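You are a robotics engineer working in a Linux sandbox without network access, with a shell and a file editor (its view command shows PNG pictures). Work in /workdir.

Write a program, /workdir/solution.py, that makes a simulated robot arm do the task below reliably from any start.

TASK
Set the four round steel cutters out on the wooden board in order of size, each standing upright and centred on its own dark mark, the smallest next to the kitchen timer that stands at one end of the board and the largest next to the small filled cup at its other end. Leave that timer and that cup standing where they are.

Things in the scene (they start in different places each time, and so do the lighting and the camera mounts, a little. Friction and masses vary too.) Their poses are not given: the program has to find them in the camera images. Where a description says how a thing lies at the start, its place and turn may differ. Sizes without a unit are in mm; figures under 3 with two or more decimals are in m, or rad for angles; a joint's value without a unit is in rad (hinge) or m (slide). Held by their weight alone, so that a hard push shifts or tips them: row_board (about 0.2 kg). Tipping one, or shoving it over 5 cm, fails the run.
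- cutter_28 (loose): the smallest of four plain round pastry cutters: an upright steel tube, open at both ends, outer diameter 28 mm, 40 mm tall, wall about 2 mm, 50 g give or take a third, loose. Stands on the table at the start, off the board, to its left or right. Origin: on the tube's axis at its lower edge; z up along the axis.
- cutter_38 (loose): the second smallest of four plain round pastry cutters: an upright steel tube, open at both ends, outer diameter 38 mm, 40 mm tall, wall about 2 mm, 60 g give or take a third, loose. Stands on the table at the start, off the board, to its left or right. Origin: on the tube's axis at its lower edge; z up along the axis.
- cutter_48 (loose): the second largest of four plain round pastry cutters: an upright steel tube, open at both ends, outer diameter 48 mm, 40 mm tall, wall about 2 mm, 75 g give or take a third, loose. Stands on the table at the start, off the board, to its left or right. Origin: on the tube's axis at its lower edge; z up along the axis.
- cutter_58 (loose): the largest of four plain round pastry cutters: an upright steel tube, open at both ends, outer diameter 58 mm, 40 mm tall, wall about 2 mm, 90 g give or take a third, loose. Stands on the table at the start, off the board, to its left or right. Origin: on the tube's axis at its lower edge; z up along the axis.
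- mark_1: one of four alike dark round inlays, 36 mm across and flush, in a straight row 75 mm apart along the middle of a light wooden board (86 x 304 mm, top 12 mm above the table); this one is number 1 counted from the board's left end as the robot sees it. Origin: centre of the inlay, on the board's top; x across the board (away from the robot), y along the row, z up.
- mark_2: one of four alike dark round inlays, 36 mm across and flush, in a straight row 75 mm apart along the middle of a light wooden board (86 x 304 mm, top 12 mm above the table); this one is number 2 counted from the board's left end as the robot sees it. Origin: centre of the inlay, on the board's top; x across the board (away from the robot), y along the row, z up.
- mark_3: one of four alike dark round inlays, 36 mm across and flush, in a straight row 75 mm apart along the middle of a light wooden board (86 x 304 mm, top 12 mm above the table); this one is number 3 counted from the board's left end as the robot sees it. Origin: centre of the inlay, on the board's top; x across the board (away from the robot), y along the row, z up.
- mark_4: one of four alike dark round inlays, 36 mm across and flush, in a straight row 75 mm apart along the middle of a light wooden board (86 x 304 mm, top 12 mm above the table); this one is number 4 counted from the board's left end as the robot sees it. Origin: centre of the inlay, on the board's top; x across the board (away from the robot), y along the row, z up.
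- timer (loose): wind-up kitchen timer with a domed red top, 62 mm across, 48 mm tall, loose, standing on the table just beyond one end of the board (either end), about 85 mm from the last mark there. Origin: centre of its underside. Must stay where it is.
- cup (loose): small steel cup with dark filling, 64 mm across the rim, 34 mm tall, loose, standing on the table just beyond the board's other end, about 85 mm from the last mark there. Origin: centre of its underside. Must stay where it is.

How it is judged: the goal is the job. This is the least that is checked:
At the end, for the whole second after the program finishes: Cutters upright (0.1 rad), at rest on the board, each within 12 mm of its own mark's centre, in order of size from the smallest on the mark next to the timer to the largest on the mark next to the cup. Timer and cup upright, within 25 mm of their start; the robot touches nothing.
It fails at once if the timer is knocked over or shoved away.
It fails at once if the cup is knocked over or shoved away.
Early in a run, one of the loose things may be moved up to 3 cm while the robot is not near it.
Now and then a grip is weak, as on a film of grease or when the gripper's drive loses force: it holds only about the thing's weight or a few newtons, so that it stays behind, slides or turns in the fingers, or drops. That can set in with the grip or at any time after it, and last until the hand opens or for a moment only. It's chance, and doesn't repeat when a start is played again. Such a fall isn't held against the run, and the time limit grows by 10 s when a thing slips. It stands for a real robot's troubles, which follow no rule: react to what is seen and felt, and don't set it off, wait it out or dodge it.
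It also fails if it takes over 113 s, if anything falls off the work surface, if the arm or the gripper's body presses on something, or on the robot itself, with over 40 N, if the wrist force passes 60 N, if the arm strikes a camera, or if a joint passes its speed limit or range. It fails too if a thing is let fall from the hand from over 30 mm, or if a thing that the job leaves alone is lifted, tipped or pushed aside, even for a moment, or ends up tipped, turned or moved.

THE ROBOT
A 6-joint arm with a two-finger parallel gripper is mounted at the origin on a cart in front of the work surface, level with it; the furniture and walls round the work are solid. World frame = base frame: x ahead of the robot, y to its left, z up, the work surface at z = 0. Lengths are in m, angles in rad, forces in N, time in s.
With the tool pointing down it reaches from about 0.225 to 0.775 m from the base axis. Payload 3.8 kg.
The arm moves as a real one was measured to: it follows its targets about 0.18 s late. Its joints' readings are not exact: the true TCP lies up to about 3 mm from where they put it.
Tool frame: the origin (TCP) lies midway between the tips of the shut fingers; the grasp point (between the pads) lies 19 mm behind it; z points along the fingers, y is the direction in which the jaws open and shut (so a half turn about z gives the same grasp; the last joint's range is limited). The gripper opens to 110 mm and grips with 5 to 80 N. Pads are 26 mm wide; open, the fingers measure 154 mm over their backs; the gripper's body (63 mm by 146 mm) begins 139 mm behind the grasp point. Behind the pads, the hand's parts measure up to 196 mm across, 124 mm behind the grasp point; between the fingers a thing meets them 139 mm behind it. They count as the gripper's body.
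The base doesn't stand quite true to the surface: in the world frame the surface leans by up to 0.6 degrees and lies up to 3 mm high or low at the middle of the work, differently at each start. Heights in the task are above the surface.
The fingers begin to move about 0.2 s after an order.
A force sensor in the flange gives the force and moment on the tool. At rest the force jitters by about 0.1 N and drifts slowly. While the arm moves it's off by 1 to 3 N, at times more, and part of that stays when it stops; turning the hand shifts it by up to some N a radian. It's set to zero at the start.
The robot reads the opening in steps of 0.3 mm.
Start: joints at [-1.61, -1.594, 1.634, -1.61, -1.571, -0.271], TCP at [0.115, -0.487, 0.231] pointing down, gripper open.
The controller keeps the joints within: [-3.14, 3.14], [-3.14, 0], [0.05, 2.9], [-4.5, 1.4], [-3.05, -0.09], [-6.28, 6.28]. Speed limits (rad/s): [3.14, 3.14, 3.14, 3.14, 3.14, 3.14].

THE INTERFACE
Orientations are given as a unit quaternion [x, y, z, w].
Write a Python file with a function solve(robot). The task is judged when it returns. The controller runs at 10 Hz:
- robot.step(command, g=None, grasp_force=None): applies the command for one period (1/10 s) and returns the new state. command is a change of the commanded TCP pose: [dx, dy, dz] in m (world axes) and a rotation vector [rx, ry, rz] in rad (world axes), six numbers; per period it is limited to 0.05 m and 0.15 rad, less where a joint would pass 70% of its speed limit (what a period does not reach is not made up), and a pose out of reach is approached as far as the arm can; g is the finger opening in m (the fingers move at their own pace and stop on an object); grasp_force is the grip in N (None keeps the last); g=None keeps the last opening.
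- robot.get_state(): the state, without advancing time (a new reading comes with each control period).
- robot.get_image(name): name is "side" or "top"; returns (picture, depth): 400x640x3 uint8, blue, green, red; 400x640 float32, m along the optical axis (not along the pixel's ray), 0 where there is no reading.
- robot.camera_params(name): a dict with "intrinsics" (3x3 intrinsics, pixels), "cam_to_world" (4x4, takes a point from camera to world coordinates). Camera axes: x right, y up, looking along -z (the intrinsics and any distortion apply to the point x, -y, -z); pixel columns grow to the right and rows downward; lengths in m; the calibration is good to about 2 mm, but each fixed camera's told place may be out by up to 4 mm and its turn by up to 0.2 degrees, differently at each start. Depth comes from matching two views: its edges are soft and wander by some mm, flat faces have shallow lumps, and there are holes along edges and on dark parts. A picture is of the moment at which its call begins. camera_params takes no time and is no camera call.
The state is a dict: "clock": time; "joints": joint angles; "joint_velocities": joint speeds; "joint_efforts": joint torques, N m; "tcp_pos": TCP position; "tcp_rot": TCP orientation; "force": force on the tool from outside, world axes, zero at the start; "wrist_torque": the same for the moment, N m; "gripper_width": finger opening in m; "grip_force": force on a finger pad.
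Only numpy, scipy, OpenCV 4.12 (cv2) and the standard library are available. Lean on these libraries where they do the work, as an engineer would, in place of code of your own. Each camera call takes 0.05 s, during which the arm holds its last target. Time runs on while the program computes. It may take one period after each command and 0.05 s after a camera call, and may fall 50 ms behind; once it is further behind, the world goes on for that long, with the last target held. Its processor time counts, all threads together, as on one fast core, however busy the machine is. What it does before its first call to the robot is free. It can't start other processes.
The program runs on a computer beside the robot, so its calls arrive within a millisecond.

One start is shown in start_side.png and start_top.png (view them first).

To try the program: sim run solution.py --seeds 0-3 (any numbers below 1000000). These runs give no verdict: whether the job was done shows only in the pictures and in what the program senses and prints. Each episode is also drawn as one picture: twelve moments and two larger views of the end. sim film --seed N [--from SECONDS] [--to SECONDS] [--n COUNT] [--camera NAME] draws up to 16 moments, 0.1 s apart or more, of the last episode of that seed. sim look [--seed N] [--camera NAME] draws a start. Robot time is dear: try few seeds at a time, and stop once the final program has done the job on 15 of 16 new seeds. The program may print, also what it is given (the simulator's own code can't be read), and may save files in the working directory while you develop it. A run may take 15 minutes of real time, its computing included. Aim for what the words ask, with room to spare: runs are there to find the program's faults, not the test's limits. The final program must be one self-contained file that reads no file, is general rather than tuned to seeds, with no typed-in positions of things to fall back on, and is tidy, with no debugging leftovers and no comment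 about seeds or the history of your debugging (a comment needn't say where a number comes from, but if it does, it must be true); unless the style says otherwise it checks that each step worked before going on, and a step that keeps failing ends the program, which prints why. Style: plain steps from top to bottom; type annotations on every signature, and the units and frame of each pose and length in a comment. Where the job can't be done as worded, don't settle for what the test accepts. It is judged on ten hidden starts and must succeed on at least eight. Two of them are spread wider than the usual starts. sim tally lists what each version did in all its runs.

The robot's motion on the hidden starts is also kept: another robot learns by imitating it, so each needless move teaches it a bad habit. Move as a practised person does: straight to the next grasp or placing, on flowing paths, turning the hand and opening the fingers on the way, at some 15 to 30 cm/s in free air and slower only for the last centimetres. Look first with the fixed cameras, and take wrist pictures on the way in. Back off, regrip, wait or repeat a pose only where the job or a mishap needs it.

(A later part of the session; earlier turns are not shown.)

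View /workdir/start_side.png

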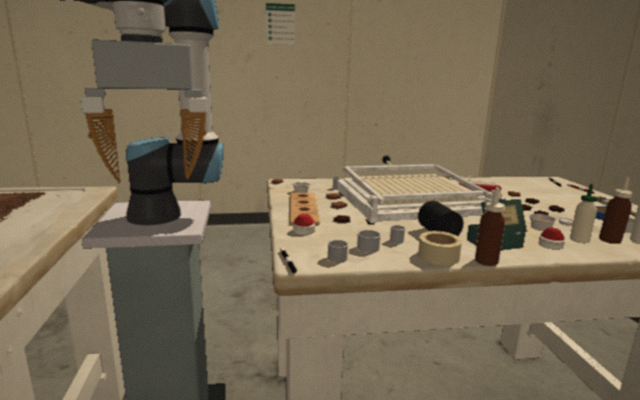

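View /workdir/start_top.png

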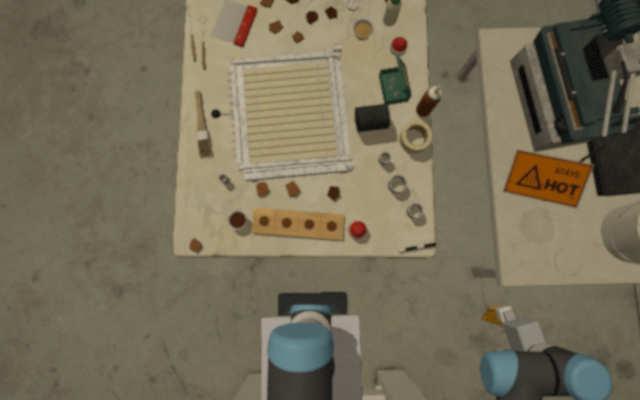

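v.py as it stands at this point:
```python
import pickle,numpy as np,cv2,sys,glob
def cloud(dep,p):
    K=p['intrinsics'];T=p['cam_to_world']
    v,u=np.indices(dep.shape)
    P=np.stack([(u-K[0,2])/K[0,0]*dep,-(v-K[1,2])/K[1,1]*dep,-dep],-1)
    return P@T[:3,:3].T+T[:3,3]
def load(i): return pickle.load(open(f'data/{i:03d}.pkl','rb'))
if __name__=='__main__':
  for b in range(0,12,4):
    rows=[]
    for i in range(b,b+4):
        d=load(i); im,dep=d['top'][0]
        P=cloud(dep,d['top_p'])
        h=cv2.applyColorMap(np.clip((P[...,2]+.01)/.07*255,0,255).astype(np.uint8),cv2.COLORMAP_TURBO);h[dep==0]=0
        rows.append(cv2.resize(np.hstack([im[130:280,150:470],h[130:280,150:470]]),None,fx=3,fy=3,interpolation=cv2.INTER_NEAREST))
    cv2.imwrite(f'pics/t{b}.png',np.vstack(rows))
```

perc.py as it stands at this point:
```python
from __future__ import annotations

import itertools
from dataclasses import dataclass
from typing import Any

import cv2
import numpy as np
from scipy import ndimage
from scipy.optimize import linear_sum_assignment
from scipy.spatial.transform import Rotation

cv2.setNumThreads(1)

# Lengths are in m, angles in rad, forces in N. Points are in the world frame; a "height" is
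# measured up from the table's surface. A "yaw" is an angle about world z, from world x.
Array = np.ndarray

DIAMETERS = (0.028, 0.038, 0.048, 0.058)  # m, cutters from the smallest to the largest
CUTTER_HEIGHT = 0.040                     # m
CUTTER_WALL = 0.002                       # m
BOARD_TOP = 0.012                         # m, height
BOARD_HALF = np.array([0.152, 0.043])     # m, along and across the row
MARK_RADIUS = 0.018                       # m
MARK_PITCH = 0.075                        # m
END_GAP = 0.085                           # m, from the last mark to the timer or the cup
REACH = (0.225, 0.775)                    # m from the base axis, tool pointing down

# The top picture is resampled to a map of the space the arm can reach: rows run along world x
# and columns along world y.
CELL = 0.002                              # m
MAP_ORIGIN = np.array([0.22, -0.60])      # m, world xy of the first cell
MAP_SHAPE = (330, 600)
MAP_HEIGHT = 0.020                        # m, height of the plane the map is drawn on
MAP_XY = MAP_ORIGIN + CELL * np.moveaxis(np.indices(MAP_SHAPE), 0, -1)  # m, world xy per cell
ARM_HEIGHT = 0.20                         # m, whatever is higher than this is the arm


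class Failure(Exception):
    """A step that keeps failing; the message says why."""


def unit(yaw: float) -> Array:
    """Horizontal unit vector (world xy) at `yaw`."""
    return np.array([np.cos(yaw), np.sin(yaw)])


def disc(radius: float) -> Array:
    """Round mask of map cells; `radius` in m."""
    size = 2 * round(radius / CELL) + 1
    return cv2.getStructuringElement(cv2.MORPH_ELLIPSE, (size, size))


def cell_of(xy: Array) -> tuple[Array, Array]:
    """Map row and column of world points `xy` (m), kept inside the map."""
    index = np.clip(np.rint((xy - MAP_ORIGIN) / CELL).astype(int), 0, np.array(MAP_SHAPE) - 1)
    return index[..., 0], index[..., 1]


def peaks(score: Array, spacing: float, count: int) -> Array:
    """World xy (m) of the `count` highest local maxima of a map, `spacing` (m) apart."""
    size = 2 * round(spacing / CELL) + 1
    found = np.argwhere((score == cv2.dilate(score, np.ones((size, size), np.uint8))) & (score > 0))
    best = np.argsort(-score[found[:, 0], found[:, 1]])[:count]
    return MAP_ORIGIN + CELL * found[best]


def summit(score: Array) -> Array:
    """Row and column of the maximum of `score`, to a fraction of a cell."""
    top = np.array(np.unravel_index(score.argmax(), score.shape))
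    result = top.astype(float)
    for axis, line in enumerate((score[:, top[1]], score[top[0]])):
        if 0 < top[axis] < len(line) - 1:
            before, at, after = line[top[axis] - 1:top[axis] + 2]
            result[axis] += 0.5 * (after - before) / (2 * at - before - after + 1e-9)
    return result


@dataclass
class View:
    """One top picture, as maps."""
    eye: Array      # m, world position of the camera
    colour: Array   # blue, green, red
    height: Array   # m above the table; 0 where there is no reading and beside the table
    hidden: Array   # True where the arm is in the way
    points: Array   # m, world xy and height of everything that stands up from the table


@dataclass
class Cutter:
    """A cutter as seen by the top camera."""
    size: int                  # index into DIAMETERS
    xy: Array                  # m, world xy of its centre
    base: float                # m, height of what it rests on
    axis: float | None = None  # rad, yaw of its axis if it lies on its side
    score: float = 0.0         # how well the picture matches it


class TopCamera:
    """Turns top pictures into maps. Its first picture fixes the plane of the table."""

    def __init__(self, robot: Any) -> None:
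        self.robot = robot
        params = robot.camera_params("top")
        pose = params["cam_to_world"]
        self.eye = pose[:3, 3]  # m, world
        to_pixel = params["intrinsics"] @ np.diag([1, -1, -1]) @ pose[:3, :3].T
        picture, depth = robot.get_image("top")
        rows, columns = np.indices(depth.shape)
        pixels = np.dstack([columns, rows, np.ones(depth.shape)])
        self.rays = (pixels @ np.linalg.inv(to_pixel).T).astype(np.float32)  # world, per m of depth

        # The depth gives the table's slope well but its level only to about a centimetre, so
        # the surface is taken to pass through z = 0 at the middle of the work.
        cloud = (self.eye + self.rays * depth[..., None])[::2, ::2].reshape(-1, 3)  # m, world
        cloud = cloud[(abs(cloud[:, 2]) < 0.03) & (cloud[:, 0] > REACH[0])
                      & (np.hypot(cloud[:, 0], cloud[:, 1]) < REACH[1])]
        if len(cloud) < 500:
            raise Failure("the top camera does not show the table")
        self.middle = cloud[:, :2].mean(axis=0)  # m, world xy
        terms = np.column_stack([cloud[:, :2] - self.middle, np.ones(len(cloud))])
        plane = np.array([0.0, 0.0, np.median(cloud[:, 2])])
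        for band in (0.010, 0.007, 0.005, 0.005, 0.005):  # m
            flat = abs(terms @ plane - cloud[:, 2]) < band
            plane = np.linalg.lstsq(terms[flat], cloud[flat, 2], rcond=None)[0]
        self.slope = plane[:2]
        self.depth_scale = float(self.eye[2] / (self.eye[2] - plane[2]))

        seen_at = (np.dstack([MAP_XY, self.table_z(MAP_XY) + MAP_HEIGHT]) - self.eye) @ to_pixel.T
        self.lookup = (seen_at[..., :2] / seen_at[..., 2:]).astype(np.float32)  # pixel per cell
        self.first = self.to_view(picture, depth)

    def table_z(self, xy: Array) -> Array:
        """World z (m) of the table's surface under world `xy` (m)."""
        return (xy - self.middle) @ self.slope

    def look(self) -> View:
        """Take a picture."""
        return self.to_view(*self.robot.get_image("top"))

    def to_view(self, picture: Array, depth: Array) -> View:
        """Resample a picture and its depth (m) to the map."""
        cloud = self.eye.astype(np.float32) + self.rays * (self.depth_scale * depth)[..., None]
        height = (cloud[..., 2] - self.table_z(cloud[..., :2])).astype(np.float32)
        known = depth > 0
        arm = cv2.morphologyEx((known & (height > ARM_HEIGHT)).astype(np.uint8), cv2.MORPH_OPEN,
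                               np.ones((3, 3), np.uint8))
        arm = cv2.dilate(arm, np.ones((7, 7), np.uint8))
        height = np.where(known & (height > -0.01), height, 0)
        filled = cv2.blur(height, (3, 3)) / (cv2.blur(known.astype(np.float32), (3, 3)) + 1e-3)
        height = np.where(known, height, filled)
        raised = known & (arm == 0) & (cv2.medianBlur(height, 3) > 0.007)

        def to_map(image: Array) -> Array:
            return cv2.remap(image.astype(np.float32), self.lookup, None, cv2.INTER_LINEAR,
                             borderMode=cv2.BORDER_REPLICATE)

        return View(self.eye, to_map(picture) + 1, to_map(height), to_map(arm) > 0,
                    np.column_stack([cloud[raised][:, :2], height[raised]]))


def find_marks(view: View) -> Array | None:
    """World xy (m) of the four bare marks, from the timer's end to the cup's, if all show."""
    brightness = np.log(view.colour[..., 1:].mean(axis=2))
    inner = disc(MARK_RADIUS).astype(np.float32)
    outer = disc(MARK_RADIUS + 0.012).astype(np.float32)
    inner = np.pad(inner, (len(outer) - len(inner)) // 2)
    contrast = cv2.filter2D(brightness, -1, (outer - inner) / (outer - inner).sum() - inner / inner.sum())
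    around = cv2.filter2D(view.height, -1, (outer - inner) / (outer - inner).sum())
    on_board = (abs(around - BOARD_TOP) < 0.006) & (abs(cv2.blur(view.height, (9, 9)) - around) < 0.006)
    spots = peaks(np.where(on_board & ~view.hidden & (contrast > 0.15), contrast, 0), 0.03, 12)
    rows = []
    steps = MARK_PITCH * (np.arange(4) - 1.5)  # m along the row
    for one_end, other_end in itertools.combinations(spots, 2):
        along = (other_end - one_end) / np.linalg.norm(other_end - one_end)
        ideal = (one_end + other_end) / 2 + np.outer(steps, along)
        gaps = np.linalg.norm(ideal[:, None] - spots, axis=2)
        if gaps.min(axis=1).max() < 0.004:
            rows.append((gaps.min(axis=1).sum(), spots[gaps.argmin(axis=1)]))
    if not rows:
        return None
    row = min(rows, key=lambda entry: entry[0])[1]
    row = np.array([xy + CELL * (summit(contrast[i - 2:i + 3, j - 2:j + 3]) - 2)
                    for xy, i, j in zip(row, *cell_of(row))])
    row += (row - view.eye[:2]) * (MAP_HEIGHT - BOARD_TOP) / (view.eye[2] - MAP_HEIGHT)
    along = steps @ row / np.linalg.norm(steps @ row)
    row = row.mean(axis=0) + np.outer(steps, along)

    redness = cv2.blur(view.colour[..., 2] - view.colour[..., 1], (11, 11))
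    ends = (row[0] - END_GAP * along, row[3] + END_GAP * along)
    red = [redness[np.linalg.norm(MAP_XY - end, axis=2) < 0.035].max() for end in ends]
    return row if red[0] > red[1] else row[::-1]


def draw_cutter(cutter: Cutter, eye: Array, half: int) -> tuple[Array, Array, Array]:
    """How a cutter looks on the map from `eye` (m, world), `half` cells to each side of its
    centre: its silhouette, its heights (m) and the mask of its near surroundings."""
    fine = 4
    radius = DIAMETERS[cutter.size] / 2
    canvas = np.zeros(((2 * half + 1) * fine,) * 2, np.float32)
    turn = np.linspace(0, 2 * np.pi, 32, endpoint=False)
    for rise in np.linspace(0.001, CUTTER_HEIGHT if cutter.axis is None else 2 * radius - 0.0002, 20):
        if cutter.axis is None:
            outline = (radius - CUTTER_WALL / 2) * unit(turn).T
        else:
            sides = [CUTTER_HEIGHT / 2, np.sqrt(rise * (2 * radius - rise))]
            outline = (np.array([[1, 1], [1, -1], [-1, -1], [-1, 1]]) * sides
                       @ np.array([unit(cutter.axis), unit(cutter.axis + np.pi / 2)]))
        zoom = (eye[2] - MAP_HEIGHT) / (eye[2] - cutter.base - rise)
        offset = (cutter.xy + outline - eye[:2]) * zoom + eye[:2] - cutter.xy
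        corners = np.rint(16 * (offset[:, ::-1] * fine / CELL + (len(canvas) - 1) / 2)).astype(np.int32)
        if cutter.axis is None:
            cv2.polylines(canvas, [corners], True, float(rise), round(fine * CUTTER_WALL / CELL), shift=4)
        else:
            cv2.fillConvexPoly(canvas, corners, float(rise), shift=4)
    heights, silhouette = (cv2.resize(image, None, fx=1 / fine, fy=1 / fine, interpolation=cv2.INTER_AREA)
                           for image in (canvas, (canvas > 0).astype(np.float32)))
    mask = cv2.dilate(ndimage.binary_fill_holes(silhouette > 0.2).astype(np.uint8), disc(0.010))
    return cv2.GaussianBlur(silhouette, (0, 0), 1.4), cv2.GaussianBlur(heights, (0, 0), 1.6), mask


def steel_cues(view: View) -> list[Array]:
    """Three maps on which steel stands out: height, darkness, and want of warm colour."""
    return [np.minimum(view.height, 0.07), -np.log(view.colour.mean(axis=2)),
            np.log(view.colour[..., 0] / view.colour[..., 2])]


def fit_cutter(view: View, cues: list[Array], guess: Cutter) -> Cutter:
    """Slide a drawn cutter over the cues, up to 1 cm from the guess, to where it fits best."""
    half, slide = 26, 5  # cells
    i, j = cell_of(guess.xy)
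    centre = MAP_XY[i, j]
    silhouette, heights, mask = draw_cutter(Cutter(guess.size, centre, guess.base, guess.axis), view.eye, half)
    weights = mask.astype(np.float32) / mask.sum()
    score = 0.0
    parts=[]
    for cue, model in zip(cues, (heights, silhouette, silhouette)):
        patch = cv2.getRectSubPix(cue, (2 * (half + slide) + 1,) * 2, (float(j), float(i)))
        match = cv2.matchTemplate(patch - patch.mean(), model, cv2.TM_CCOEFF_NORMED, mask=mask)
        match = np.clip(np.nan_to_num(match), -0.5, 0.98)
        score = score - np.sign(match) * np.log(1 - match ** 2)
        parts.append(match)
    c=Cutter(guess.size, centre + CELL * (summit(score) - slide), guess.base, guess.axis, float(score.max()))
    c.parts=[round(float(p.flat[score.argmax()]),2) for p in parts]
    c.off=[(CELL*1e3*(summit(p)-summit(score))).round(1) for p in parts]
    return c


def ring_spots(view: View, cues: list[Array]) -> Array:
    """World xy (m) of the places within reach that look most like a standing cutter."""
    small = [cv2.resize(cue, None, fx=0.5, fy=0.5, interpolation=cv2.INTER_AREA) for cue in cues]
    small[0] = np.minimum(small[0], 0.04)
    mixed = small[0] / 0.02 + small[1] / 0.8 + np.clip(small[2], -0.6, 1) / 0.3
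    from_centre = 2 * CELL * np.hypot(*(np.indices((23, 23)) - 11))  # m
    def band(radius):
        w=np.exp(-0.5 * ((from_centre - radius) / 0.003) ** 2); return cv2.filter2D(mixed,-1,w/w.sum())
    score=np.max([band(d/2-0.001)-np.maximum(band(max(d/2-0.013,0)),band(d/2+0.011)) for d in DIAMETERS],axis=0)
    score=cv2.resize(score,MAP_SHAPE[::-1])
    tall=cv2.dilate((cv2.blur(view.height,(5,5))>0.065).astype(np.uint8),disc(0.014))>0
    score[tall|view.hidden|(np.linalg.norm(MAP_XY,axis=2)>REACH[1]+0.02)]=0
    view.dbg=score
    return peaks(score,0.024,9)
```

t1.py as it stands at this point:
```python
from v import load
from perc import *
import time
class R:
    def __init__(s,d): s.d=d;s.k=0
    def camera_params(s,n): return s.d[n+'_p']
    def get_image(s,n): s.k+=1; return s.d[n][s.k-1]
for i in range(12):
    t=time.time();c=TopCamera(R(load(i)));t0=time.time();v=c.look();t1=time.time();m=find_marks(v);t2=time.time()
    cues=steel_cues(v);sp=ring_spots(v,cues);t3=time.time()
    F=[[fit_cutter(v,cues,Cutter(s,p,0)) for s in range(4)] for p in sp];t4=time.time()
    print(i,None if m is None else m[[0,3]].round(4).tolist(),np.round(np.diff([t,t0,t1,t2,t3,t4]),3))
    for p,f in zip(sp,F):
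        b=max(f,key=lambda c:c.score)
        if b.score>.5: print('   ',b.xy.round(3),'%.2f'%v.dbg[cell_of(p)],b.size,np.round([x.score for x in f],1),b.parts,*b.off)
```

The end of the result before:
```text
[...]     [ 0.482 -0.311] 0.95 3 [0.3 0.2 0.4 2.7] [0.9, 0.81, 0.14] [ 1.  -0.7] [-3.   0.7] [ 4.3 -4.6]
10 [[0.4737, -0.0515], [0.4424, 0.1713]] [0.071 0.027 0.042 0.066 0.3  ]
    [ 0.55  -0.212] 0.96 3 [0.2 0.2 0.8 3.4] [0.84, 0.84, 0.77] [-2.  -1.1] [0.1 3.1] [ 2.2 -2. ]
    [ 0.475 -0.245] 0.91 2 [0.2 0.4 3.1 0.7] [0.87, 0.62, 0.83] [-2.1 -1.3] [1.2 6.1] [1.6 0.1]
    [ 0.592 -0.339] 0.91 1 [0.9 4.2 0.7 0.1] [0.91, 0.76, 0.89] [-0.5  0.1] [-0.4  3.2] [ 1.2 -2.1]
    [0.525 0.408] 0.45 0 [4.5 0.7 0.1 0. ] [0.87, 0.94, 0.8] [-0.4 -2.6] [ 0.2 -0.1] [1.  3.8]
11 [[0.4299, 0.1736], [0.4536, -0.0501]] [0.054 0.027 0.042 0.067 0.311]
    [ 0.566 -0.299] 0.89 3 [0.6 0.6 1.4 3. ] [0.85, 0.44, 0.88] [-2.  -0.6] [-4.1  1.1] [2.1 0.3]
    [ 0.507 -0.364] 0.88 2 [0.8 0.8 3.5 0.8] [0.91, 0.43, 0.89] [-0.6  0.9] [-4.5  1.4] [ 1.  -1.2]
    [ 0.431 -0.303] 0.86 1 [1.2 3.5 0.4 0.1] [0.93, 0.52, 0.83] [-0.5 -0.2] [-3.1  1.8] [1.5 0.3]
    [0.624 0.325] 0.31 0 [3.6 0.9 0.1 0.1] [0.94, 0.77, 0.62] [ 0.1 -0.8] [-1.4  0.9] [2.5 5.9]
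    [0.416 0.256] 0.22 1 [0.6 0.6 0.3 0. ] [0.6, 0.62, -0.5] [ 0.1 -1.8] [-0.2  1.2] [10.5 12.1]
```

```bash
cd /workdir; cat > t2.py <<'E'
from v import *
for i in range(12):
    im=np.mean([x[0] for x in load(i)['top']],0).astype(np.float32)
    hp=lambda a:(lambda l:l-cv2.GaussianBlur(l,(0,0),3))(np.log(a+20))
    o=[]
    for ch in (0,2):
        W=np.eye(2,3,dtype=np.float32)
        _,W=cv2.findTransformECC(hp(im[...,1]),hp(im[...,ch]),W,cv2.MOTION_AFFINE,(3,50,1e-7),None,1)
        o+=[((np.diag(W)-1)*1e3).round(2),(W@[320,200,1]-[320,200]).round(2)]
    print(i,*o)
E
python3 t2.py
```

```text
0 [-0.17 -0.21] [ 0.01 -0.01] [-0.11  0.02] [0.04 0.02]
1 [-0.19 -0.21] [ 0.01 -0.01] [-0.1  -0.01] [0.03 0.01]
2 [-0.13 -0.21] [ 0.   -0.02] [-0.18  0.04] [0.05 0.02]
3 [-0.2  -0.16] [ 0.01 -0.01] [-0.09 -0.03] [0.03 0.01]
4 [-0.03 -0.16] [ 0.02 -0.02] [-0.11  0.03] [0.01 0.02]
5 [-0.06 -0.19] [ 0.02 -0.02] [-0.09  0.12] [0.01 0.03]
6 [-0.08 -0.14] [ 0.01 -0.03] [-0.05  0.07] [0.01 0.03]
7 [-0.08 -0.2 ] [ 0.01 -0.01] [-0.14  0.04] [0.03 0.03]
8 [-0.13 -0.21] [ 0.03 -0.02] [-0.12  0.07] [0.02 0.03]
9 [-0.09 -0.18] [ 0.01 -0.02] [-0.06  0.02] [0.02 0.04]
10 [-0.18 -0.2 ] [ 0.01 -0.02] [-0.06  0.07] [0.02 0.  ]
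11 [-0.1  -0.21] [ 0.   -0.02] [-0.16 -0.08] [0.04 0.03]
```

```bash
cd /workdir; python3 - <<'E'
s=open('perc.py').read()
a=s.index('def draw_cutter');
s=s[:a]+'''def draw_cutter(cutter: Cutter, eye: Array, half: int) -> tuple[list[Array], Array]:
    """How a cutter shows in each of the view's cues from `eye` (m, world), `half` cells to each
    side of its centre, and the mask of its near surroundings."""
    fine = 3
    radius = DIAMETERS[cutter.size] / 2
    top = CUTTER_HEIGHT if cutter.axis is None else 2 * radius
    canvas = np.zeros(((2 * half + 1) * fine,) * 2, np.float32)
    circle = (radius - CUTTER_WALL / 2) * unit(np.linspace(0, 2 * np.pi, 24, endpoint=False)).T
    for rise in np.linspace(0.001, top - 0.0002, 14):  # m, slices from the bottom up
        outline = circle
        if cutter.axis is not None:
            sides = [CUTTER_HEIGHT / 2, np.sqrt(rise * (2 * radius - rise))]
            outline = (np.array([[1, 1], [1, -1], [-1, -1], [-1, 1]]) * sides
                       @ np.array([unit(cutter.axis), unit(cutter.axis + np.pi / 2)]))
        zoom = (eye[2] - MAP_HEIGHT) / (eye[2] - cutter.base - rise)
        offset = (cutter.xy + outline - eye[:2]) * zoom + eye[:2] - cutter.xy
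        corners = np.rint(16 * (offset[:, ::-1] * fine / CELL + (len(canvas) - 1) / 2)).astype(np.int32)
        if cutter.axis is None:
            cv2.polylines(canvas, [corners], True, float(rise), fine, shift=4)
        else:
            cv2.fillConvexPoly(canvas, corners, float(rise), shift=4)
    silhouette = (canvas > 0).astype(np.float32)
    rim = (canvas / top) ** 3 if cutter.axis is None else silhouette
    models = [cv2.resize(image, None, fx=1 / fine, fy=1 / fine, interpolation=cv2.INTER_AREA)
              for image in (canvas, silhouette, rim)]
    mask = cv2.dilate(ndimage.binary_fill_holes(models[1] > 0.2).astype(np.uint8), disc(0.008))
    return [cv2.GaussianBlur(model, (0, 0), 1.5) for model in models], mask > 0


def steel_cues(view: View) -> list[Array]:
    """Three maps on which steel stands out: height, darkness, and want of warm colour."""
    return [np.minimum(view.height, 0.07), -np.log(view.colour.mean(axis=2)),
            np.log(view.colour[..., 0] / view.colour[..., 2])]


def fit_cutter(view: View, cues: list[Array], guess: Cutter) -> Cutter:
    """Slide a drawn cutter over the cues, up to 1 cm from the guess, to where it fits best."""
    half, slide = 26, 5  # cells
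    i, j = cell_of(guess.xy)
    centre = MAP_XY[i, j]
    models, mask = draw_cutter(Cutter(guess.size, centre, guess.base, guess.axis), view.eye, half)
    score = 0.0
    parts=[]
    for cue, model in zip(cues, models):
        patch = cv2.getRectSubPix(cue, (2 * (half + slide) + 1,) * 2, (float(j), float(i)))
        windows = np.lib.stride_tricks.sliding_window_view(patch, mask.shape)[:, :, mask]
        windows = windows - windows.mean(axis=2, keepdims=True)
        pattern = model[mask] - model[mask].mean()
        match = windows @ pattern / (np.linalg.norm(windows, axis=2) * np.linalg.norm(pattern) + 1e-9)
        score = score - np.log(1 - np.clip(match, 0, 0.98) ** 2)
        parts.append(match)
    c=Cutter(guess.size, centre + CELL * (summit(score) - slide), guess.base, guess.axis, float(score.max()))
    c.parts=[round(float(p.flat[score.argmax()]),2) for p in parts]
    c.off=[(CELL*1e3*(summit(p)-summit(score))).round(1) for p in parts]
    return c


def ring_spots(view: View, cues: list[Array]) -> Array:
    """World xy (m) of the places within reach that look most like a standing cutter."""
    small = [cv2.resize(cue, None, fx=0.5, fy=0.5, interpolation=cv2.INTER_AREA) for cue in cues]
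    warm=np.minimum(small[2]-np.median(small[2])+0.15,0)
    mixed = np.minimum(small[0], 0.04) / 0.02 + small[1] / 0.8 + small[2] / 0.3
    from_centre = 2 * CELL * np.hypot(*(np.indices((23, 23)) - 11))  # m
    def band(radius):
        w=np.exp(-0.5 * ((from_centre - radius) / 0.003) ** 2); return cv2.filter2D(mixed,-1,w/w.sum())
    score=np.max([band(d/2-0.001)-(band(max(d/2-0.013,0))+band(d/2+0.011))/2 for d in DIAMETERS],axis=0)
    score=cv2.resize(score,MAP_SHAPE[::-1])
    tall=cv2.dilate((cv2.blur(view.height,(5,5))>0.065).astype(np.uint8),disc(0.014))>0
    score[tall|view.hidden|(np.linalg.norm(MAP_XY,axis=2)>REACH[1]+0.02)]=0
    view.dbg=score
    return peaks(score,0.024,14)
'''
open('perc.py','w').write(s)
E
sed -i 's/for p,f in zip(sp,F):/for n,(p,f) in enumerate(zip(sp,F)):/; s/print(.   .,/print("  ",n,/; s/b.score>.5/b.score>.9/' t1.py; OMP_NUM_THREADS=1 python3 t1.py
```

```text
0 [[0.4665, -0.0377], [0.4166, 0.1817]] [0.091 0.024 0.043 0.067 0.202]
   1 [ 0.489 -0.122] 1.15 1 [0.6 1.  0.4 0.1] [0.45, 0.72, -0.63] [-2.  -0.6] [0.3 0.1] [10.8 -8. ]
   2 [0.537 0.27 ] 1.14 3 [0.2 0.3 0.5 4.1] [0.85, 0.87, 0.86] [-1.2 -0.1] [ 0.9 -1.7] [0.6 1. ]
   3 [ 0.577 -0.254] 1.14 2 [0.2 0.5 4.8 0.8] [0.85, 0.92, 0.9] [-0.3 -2.6] [-0.4 -0.6] [0.5 1.4]
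   4 [ 0.57  -0.155] 1.06 1 [0.3 4.2 0.6 0.1] [0.86, 0.92, 0.81] [ 0.1 -2.2] [-0.1 -0.8] [0.3 1.8]
   5 [ 0.577 -0.05 ] 0.77 0 [1.7 0.4 0.1 0.2] [0.69, 0.82, -0.64] [-0.8  0. ] [0.4 0.2] [10.9 10.4]
   7 [0.392 0.369] 0.55 0 [1.6 0.4 0.1 0.2] [0.61, 0.83, -0.69] [-2.  -2.3] [0.5 0.8] [-8.8 12.9]
   8 [0.564 0.161] 0.52 0 [1.4 0.7 0.1 0.2] [0.56, 0.8, -0.71] [0.3 2.6] [-0.  -0.6] [10.3  9.3]
   9 [0.577 0.034] 0.47 0 [1.  0.6 0.1 0.2] [0.37, 0.76, -0.73] [-4.3  5.5] [ 0.7 -0.3] [ 9.1 10.4]
   13 [ 0.473 -0.425] 0.40 0 [2.  0.5 0.2 0. ] [0.61, 0.64, 0.8] [-0.5  0.5] [-0.4 -1.1] [ 0.  -0.3]
1 [[0.4464, -0.0593], [0.41, 0.1628]] [0.077 0.024 0.04  0.065 0.142]
   1 [ 0.574 -0.336] 1.14 2 [0.3 1.  4.3 0.6] [0.87, 0.91, 0.82] [ 0.5 -1.3] [-0.8  1.1] [0.1 0.2]
   3 [ 0.516 -0.251] 1.09 3 [0.2 0.3 0.7 3.7] [0.9, 0.81, 0.78] [-0.3 -1.9] [-0.2  2.6] [1.6 0.5]
   4 [ 0.55  -0.004] 1.05 0 [1.2 0.3 0.1 0.2] [0.58, 0.73, -0.67] [-2.7 -1.9] [1.2 0.4] [11.9 -9.7]
   5 [ 0.454 -0.379] 0.99 1 [0.8 4.  0.5 0.1] [0.94, 0.74, 0.8] [ 0.4 -1.8] [-1.5  2.8] [0.1 1.4]
   6 [0.579 0.322] 0.95 0 [4.6 0.5 0.1 0. ] [0.89, 0.87, 0.9] [-0.5  0.3] [-0.6  1.3] [ 0.9 -0.7]
   8 [0.385 0.373] 0.61 0 [1.7 0.4 0.1 0.2] [0.69, 0.82, -0.64] [-2.  -1.5] [0.7 0.4] [12.7 10.7]
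   10 [ 0.562 -0.127] 0.56 0 [1.2 0.7 0.1 0.2] [0.54, 0.76, -0.71] [-5.1 -0.9] [0.4 0.2] [ 10.1 -10.5]
2 [[0.5338, -0.0716], [0.4768, 0.1461]] [0.033 0.015 0.028 0.045 0.194]
   1 [ 0.602 -0.274] 1.15 3 [0.2 0.3 0.6 3.3] [0.87, 0.64, 0.86] [ 0.5 -1.7] [-2.3 -4.9] [-0.3  2. ]
   3 [ 0.476 -0.252] 1.04 2 [0.3 0.5 3.2 0.4] [0.91, 0.41, 0.85] [ 0.3 -0.4] [-3.  -7.1] [-0.3  0.9]
   4 [0.549 0.329] 1.00 1 [1.5 3.  0.3 0.1] [0.86, 0.64, 0.82] [0.3 0.7] [ 0.5 -4.5] [-0.4 -0.2]
   5 [0.572 0.2  ] 0.93 0 [1.4 0.4 0.1 0.2] [0.68, 0.74, -0.65] [-1.  -0.1] [0.8 0.1] [11.8 11.9]
   6 [0.392 0.368] 0.77 0 [1.6 0.7 0.1 0.2] [0.52, 0.86, -0.73] [7.2 1. ] [-0.  0.] [-10.   13.9]
   7 [ 0.524 -0.398] 0.65 0 [3.  0.3 0.1 0. ] [0.9, 0.63, 0.76] [-0.4 -1. ] [-0.4 -1.5] [1.3 2.7]
   9 [ 0.692 -0.192] 0.51 0 [1.7 0.9 0.1 0.1] [0.64, 0.84, -0.71] [-2.3  2.8] [ 0.3 -0.3] [ 11.9 -10.3]
   10 [ 0.437 -0.114] 0.48 0 [1.  0.4 0.  0.2] [0.65, 0.59, -0.6] [-0.2  1.3] [ 0.  -2.1] [11.2 -6.2]
3 [[0.4771, -0.1274], [0.4284, 0.0923]] [0.045 0.021 0.037 0.059 0.195]
   1 [ 0.498 -0.21 ] 1.27 1 [0.6 1.1 0.5 0.1] [0.5, 0.75, -0.64] [ 0.5 -0.6] [-0.1  0.1] [10.4 -9.7]
   2 [0.584 0.302] 1.13 3 [0.3 0.3 0.8 4.9] [0.9, 0.93, 0.84] [-0.3  0.9] [ 0.4 -0.4] [-0.6  0.1]
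   3 [ 0.5   -0.314] 1.03 2 [0.2 0.6 4.3 0.6] [0.86, 0.9, 0.84] [-0.3 -2.4] [0.5 1.3] [0.1 0.8]
   4 [ 0.628 -0.294] 1.00 1 [0.8 4.5 0.6 0.1] [0.87, 0.91, 0.85] [-0.  -2.2] [0.4 1.1] [-0.1  0.8]
   5 [ 0.534 -0.403] 0.81 0 [3.7 0.4 0.1 0.1] [0.9, 0.79, 0.81] [-0.5  0.2] [0.9 0.2] [ 0.1 -0.5]
   6 [ 0.585 -0.168] 0.80 0 [1.4 0.5 0.1 0.2] [0.51, 0.82, -0.68] [-4.9 -1.9] [ 0.8 -0.2] [ 11.4 -10.2]
   9 [0.543 0.022] 0.60 0 [1.3 0.5 0.1 0.2] [0.64, 0.73, -0.64] [ 1.3 -0.6] [-0.7 -0.1] [ 8.8 10.2]
   10 [0.388 0.364] 0.50 0 [1.8 0.3 0.1 0.2] [0.71, 0.82, -0.71] [ 0.3 -2.3] [0.1 1.3] [-10.   11.7]
4 [[0.4582, 0.1623], [0.4683, -0.0625]] [0.053 0.022 0.037 0.059 0.143]
   1 [0.447 0.247] 1.23 1 [0.6 1.  0.5 0.1] [0.5, 0.73, -0.69] [-1.6 -1.9] [0.2 0.5] [ 9.2 11.4]
   2 [0.559 0.037] 1.22 0 [1.5 0.4 0.1 0.2] [0.62, 0.8, -0.59] [-2.1 -0.7] [0.8 0.1] [10.7 10.8]
   3 [0.538 0.327] 0.97 3 [0.2 0.2 0.7 3.2] [0.82, 0.94, 0.16] [0.3 1.1] [-0.2 -0.5] [-0.8  4.7]
   4 [ 0.562 -0.297] 0.95 2 [0.4 0.7 3.  0.4] [0.88, 0.87, 0.29] [-0.4 -0.9] [1.1 1.8] [ 1.2 -4.7]
   5 [0.388 0.367] 0.87 0 [1.7 0.4 0.1 0.2] [0.64, 0.84, -0.67] [-1.6 -1.8] [0.5 0.9] [-7.9 12.8]
   6 [ 0.45  -0.259] 0.83 1 [0.7 2.  0.2 0.1] [0.44, 0.92, -0.03] [-3.3 -5.2] [0.2 0.5] [-1.7 -6.8]
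   7 [ 0.664 -0.251] 0.80 0 [3.8 0.5 0.1 0.1] [0.92, 0.92, 0.2] [-0.3 -0.6] [0.4 0.9] [ 3.5 -2. ]
   8 [0.571 0.148] 0.74 0 [1.  0.3 0.1 0.2] [0.35, 0.78, -0.74] [-4.6 -2. ] [1.  0.3] [ 8.4 11.9]
   9 [ 0.567 -0.073] 0.69 0 [1.2 0.7 0.1 0.2] [0.55, 0.76, -0.68] [-1.7 -2.6] [-0.   0.4] [10.8  9.2]
5 [[0.4295, -0.1534], [0.4229, 0.0715]] [0.034 0.017 0.028 0.041 0.121]
   1 [ 0.438 -0.239] 1.48 1 [0.6 1.  0.5 0.1] [0.51, 0.71, -0.7] [-1.4  0.7] [ 0.4 -0.2] [ 9.5 -9.3]
   2 [ 0.559 -0.05 ] 1.22 0 [1.1 0.3 0.1 0.2] [0.6, 0.7, -0.65] [-1.6 -1.5] [0.8 1.1] [11.1 -7.1]
   3 [ 0.6   -0.241] 1.04 3 [0.3 0.3 0.5 3.8] [0.9, 0.94, 0.21] [ 0.3 -1. ] [-0.4  0.9] [ 2.5 -1.5]
   4 [ 0.452 -0.374] 0.99 2 [0.2 0.5 3.5 0.5] [0.92, 0.9, 0.16] [ 0.4 -1. ] [-0.1  1.1] [-10.   -4.5]
   5 [ 0.532 -0.305] 0.93 1 [0.7 3.  0.3 0.1] [0.77, 0.94, 0.15] [ 0.1 -1. ] [-0.2  0.3] [ 2.6 -5.2]
   6 [0.386 0.369] 0.88 0 [1.7 0.4 0.1 0.2] [0.64, 0.84, -0.68] [-2.  -2.1] [0.4 0.8] [-8.3 12.8]
   7 [0.544 0.298] 0.86 0 [4.3 0.5 0.1 0.1] [0.95, 0.92, 0.21] [-0.4  0.2] [ 0.6 -0.6] [1.5 4.6]
   8 [0.554 0.048] 0.81 0 [1.1 0.5 0.1 0.2] [0.52, 0.74, -0.71] [-1.3  3.3] [ 0.2 -0.4] [12.   8.8]
6 [[0.4426, 0.1732], [0.4361, -0.0517]] [0.033 0.015 0.034 0.048 0.118]
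   0 [0.577 0.403] 1.03 3 [0.1 0.2 0.9 2.7] [0.84, 0.84, 0.45] [0.8 0.1] [-1.9 -0.1] [2.4 0. ]
   1 [ 0.489 -0.21 ] 0.84 2 [0.2 0.3 3.7 0.5] [0.9, 0.93, -0.02] [0.7 0.1] [-0.5  0.3] [ 5.4 -2.6]
   2 [ 0.651 -0.272] 0.84 1 [0.7 2.8 0.5 0.1] [0.9, 0.79, 0.46] [ 0.9 -1.4] [-1.9  2.3] [3.1 0.7]
   3 [ 0.557 -0.354] 0.73 0 [3.4 0.5 0.1 0.2] [0.94, 0.84, 0.22] [ 0.5 -0.9] [-1.6  2.3] [ 2.1 -1.2]
   6 [0.388 0.368] 0.58 0 [1.8 0.4 0.1 0.2] [0.68, 0.83, -0.71] [-1.5 -2.1] [0.6 0.9] [-8.1 12.3]
   8 [0.572 0.197] 0.45 0 [1.1 0.4 0.  0.2] [0.55, 0.71, -0.72] [-0.9  1.2] [ 0.7 -0.3] [14.8  9.3]
7 [[0.4646, 0.0131], [0.4885, 0.2368]] [0.032 0.015 0.031 0.063 0.2  ]
   1 [ 0.453 -0.072] 1.27 1 [0.5 1.  0.5 0.1] [0.46, 0.73, -0.65] [-0.6 -0.8] [0.1 0.1] [  8.9 -10.5]
   2 [ 0.586 -0.366] 1.15 2 [0.4 0.6 3.4 0.8] [0.89, 0.89, 0.52] [-0.5 -2. ] [0.2 2. ] [2.5 0.5]
   3 [ 0.54  -0.245] 1.11 3 [0.3 0.4 0.7 4. ] [0.9, 0.92, 0.63] [ 0.6 -0.4] [-0.4  0.7] [ 1.6 -1.4]
   4 [0.569 0.159] 0.97 0 [1.1 0.4 0.1 0.2] [0.51, 0.75, -0.62] [-2.2 -2.5] [1.4 1.1] [12.9 10.9]
   5 [ 0.562 -0.137] 0.94 1 [0.3 3.8 0.4 0.1] [0.84, 0.94, 0.56] [ 0.  -2.1] [-0.5  1.3] [2.5 0.8]
   6 [0.658 0.284] 0.93 0 [5.  0.5 0.1 0. ] [0.96, 0.94, 0.63] [-0.1  0.1] [-0.3 -0.3] [0.9 0.4]
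   7 [0.389 0.37 ] 0.75 0 [1.9 0.4 0.1 0.2] [0.73, 0.82, -0.66] [-0.5 -0.1] [0.2 0.2] [-9.3 10.2]
   8 [ 0.576 -0.066] 0.68 0 [1.1 0.4 0.1 0.2] [0.56, 0.72, -0.7] [-2.1 -2.7] [ 0.4 -0. ] [  9.7 -10.4]
   9 [0.565 0.04 ] 0.67 0 [1.1 0.6 0.  0.2] [0.5, 0.73, -0.71] [ 0.8 -3.2] [-0.2  0.4] [ 9.5 -7.9]
8 [[0.4844, 0.1637], [0.5335, -0.0559]] [0.045 0.022 0.039 0.057 0.183]
   1 [ 0.428 -0.069] 1.32 0 [1.  0.3 0.2 0.2] [0.5, 0.71, -0.64] [0.3 2.3] [ 0.2 -0.9] [ 10.2 -10.6]
   2 [0.462 0.246] 1.19 1 [0.6 1.  0.5 0.1] [0.53, 0.69, -0.7] [-1.3 -0.2] [0.4 0.1] [10.1 10.2]
   3 [ 0.562 -0.371] 1.17 2 [0.2 0.6 4.  0.7] [0.92, 0.91, 0.55] [-0.4 -0.4] [0.3 1. ] [ 1.  -2.4]
   4 [0.54  0.395] 1.10 3 [0.2 0.2 0.6 3. ] [0.84, 0.9, 0.31] [-1.4 -0.6] [0.9 0.1] [1.  3.8]
   5 [ 0.556 -0.282] 1.06 1 [0.4 4.  0.6 0.2] [0.93, 0.89, 0.63] [ 0.  -0.9] [0.4 1.9] [ 1.  -1.1]
   6 [0.388 0.367] 0.97 0 [1.8 0.4 0.1 0.2] [0.73, 0.79, -0.74] [-0.7 -2.6] [0.5 1.7] [-9.6 13.5]
   7 [0.574 0.199] 0.84 0 [1.  0.4 0.  0.2] [0.31, 0.77, -0.74] [-5.   3.6] [ 0.8 -0.1] [13.8  9.2]
   8 [ 0.485 -0.332] 0.77 0 [3.5 0.4 0.1 0. ] [0.86, 0.89, 0.65] [ 0.  -1.6] [0.2 2. ] [ 0.4 -0. ]
   9 [ 0.651 -0.202] 0.59 0 [1.4 0.8 0.  0.1] [0.63, 0.77, -0.7] [-3.4 -1.4] [ 1.1 -0.2] [ 14.7 -10.3]
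9 [[0.4587, 0.1113], [0.4704, -0.1134]] [0.043 0.02  0.037 0.058 0.176]
   1 [0.575 0.014] 1.27 0 [1.1 0.5 0.1 0.2] [0.46, 0.76, -0.65] [-0.6 -7.1] [0.2 1. ] [11.4 -9.6]
   2 [ 0.617 -0.361] 1.20 2 [0.2 0.8 3.6 0.7] [0.9, 0.87, 0.65] [ 0.2 -0.7] [-1.4  0.8] [3.1 0.4]
   3 [0.456 0.197] 1.20 1 [0.6 0.9 0.5 0.1] [0.52, 0.67, -0.69] [-0.6 -0.8] [0.2 0.2] [11.6  9.3]
   4 [0.603 0.326] 1.12 1 [1.1 3.3 0.5 0.1] [0.87, 0.9, 0.51] [ 0.1 -0.8] [-0.7  0.2] [3.2 0.9]
   5 [ 0.482 -0.31 ] 1.06 3 [0.3 0.2 0.4 3. ] [0.9, 0.81, 0.48] [ 1.  -0.3] [-3.4  0.6] [ 2.3 -0.8]
   6 [0.393 0.369] 0.71 0 [1.6 0.3 0.1 0.2] [0.62, 0.83, -0.69] [-1.1 -3.1] [0.5 1.3] [-9.2 12.8]
   7 [ 0.562 -0.14 ] 0.66 0 [1.  0.6 0.  0.2] [0.53, 0.71, -0.69] [-3.4 -3.9] [0.9 1.7] [11.9 -8. ]
   8 [ 0.602 -0.274] 0.58 0 [2.6 0.4 0.1 0.1] [0.86, 0.77, 0.55] [ 1.2 -1.4] [-3.1  2. ] [1.5 2. ]
   9 [0.573 0.184] 0.58 0 [1.1 0.4 0.1 0.2] [0.53, 0.73, -0.7] [ 2.3 -5.1] [-0.5  1.5] [16.6 11.9]
10 [[0.4737, -0.0515], [0.4424, 0.1713]] [0.049 0.02  0.038 0.064 0.203]
   0 [ 0.591 -0.338] 1.08 1 [0.8 4.4 0.6 0.1] [0.89, 0.85, 0.89] [ 0.6 -1.1] [0.8 2. ] [-0.8  0.1]
   1 [ 0.55  -0.211] 1.06 3 [0.2 0.2 0.8 4.1] [0.84, 0.83, 0.91] [-1.3 -2. ] [1.  2.2] [ 0.3 -0.5]
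   2 [ 0.474 -0.242] 0.98 2 [0.2 0.4 3.2 0.7] [0.74, 0.77, 0.89] [-1.7 -3.8] [1.7 3.5] [0.2 0. ]
   3 [0.525 0.407] 0.84 0 [5.  0.6 0.1 0. ] [0.87, 0.92, 0.91] [ 0.  -1.6] [0.7 1.2] [-0.5  0.4]
   10 [0.389 0.371] 0.38 0 [1.6 0.4 0.1 0.2] [0.63, 0.81, -0.71] [-4.5 -1.9] [1.  0.3] [-8.6 11.1]
   12 [0.564 0.045] 0.35 0 [0.9 0.5 0.1 0.2] [0.45, 0.71, -0.71] [-3.4  2.6] [ 0.8 -0.3] [11.8 -3.2]
11 [[0.4299, 0.1736], [0.4536, -0.0501]] [0.048 0.025 0.046 0.047 0.194]
   1 [ 0.506 -0.362] 1.08 2 [1.  0.7 3.6 0.6] [0.91, 0.46, 0.9] [ 0.4 -0.9] [-3.6 -0.6] [-0.4  0.8]
   3 [ 0.564 -0.298] 1.02 3 [0.6 0.6 1.2 2.8] [0.84, 0.53, 0.83] [-0.4 -2.3] [-2.5 -0.8] [0.8 1.9]
   4 [ 0.431 -0.302] 0.96 1 [1.1 3.1 0.2 0. ] [0.9, 0.55, 0.82] [-0.2 -1.7] [-2.8  0.1] [0.5 2.1]
   5 [ 0.565 -0.006] 0.95 0 [1.5 0.5 0.1 0.2] [0.63, 0.79, -0.66] [-1.4  1.3] [ 0.4 -0.2] [11.2  9.7]
   6 [0.624 0.325] 0.81 0 [3.9 0.8 0.1 0. ] [0.94, 0.76, 0.78] [ 0.3 -0.7] [-1.1  1. ] [-0.7  2.1]
   7 [0.381 0.366] 0.65 0 [1.6 0.4 0.1 0.2] [0.58, 0.83, -0.7] [1.2 2.9] [-0.2 -0.8] [-8.6 11.9]
   8 [ 0.542 -0.116] 0.62 0 [1.4 0.8 0.1 0.2] [0.61, 0.77, -0.76] [1.1 1.9] [-0.4 -0.9] [11.7 -9.8]
   9 [0.562 0.198] 0.62 0 [1.1 0.7 0.1 0.2] [0.6, 0.7, -0.72] [-1.8  1.8] [ 1.8 -1.6] [15.8 12.2]
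```

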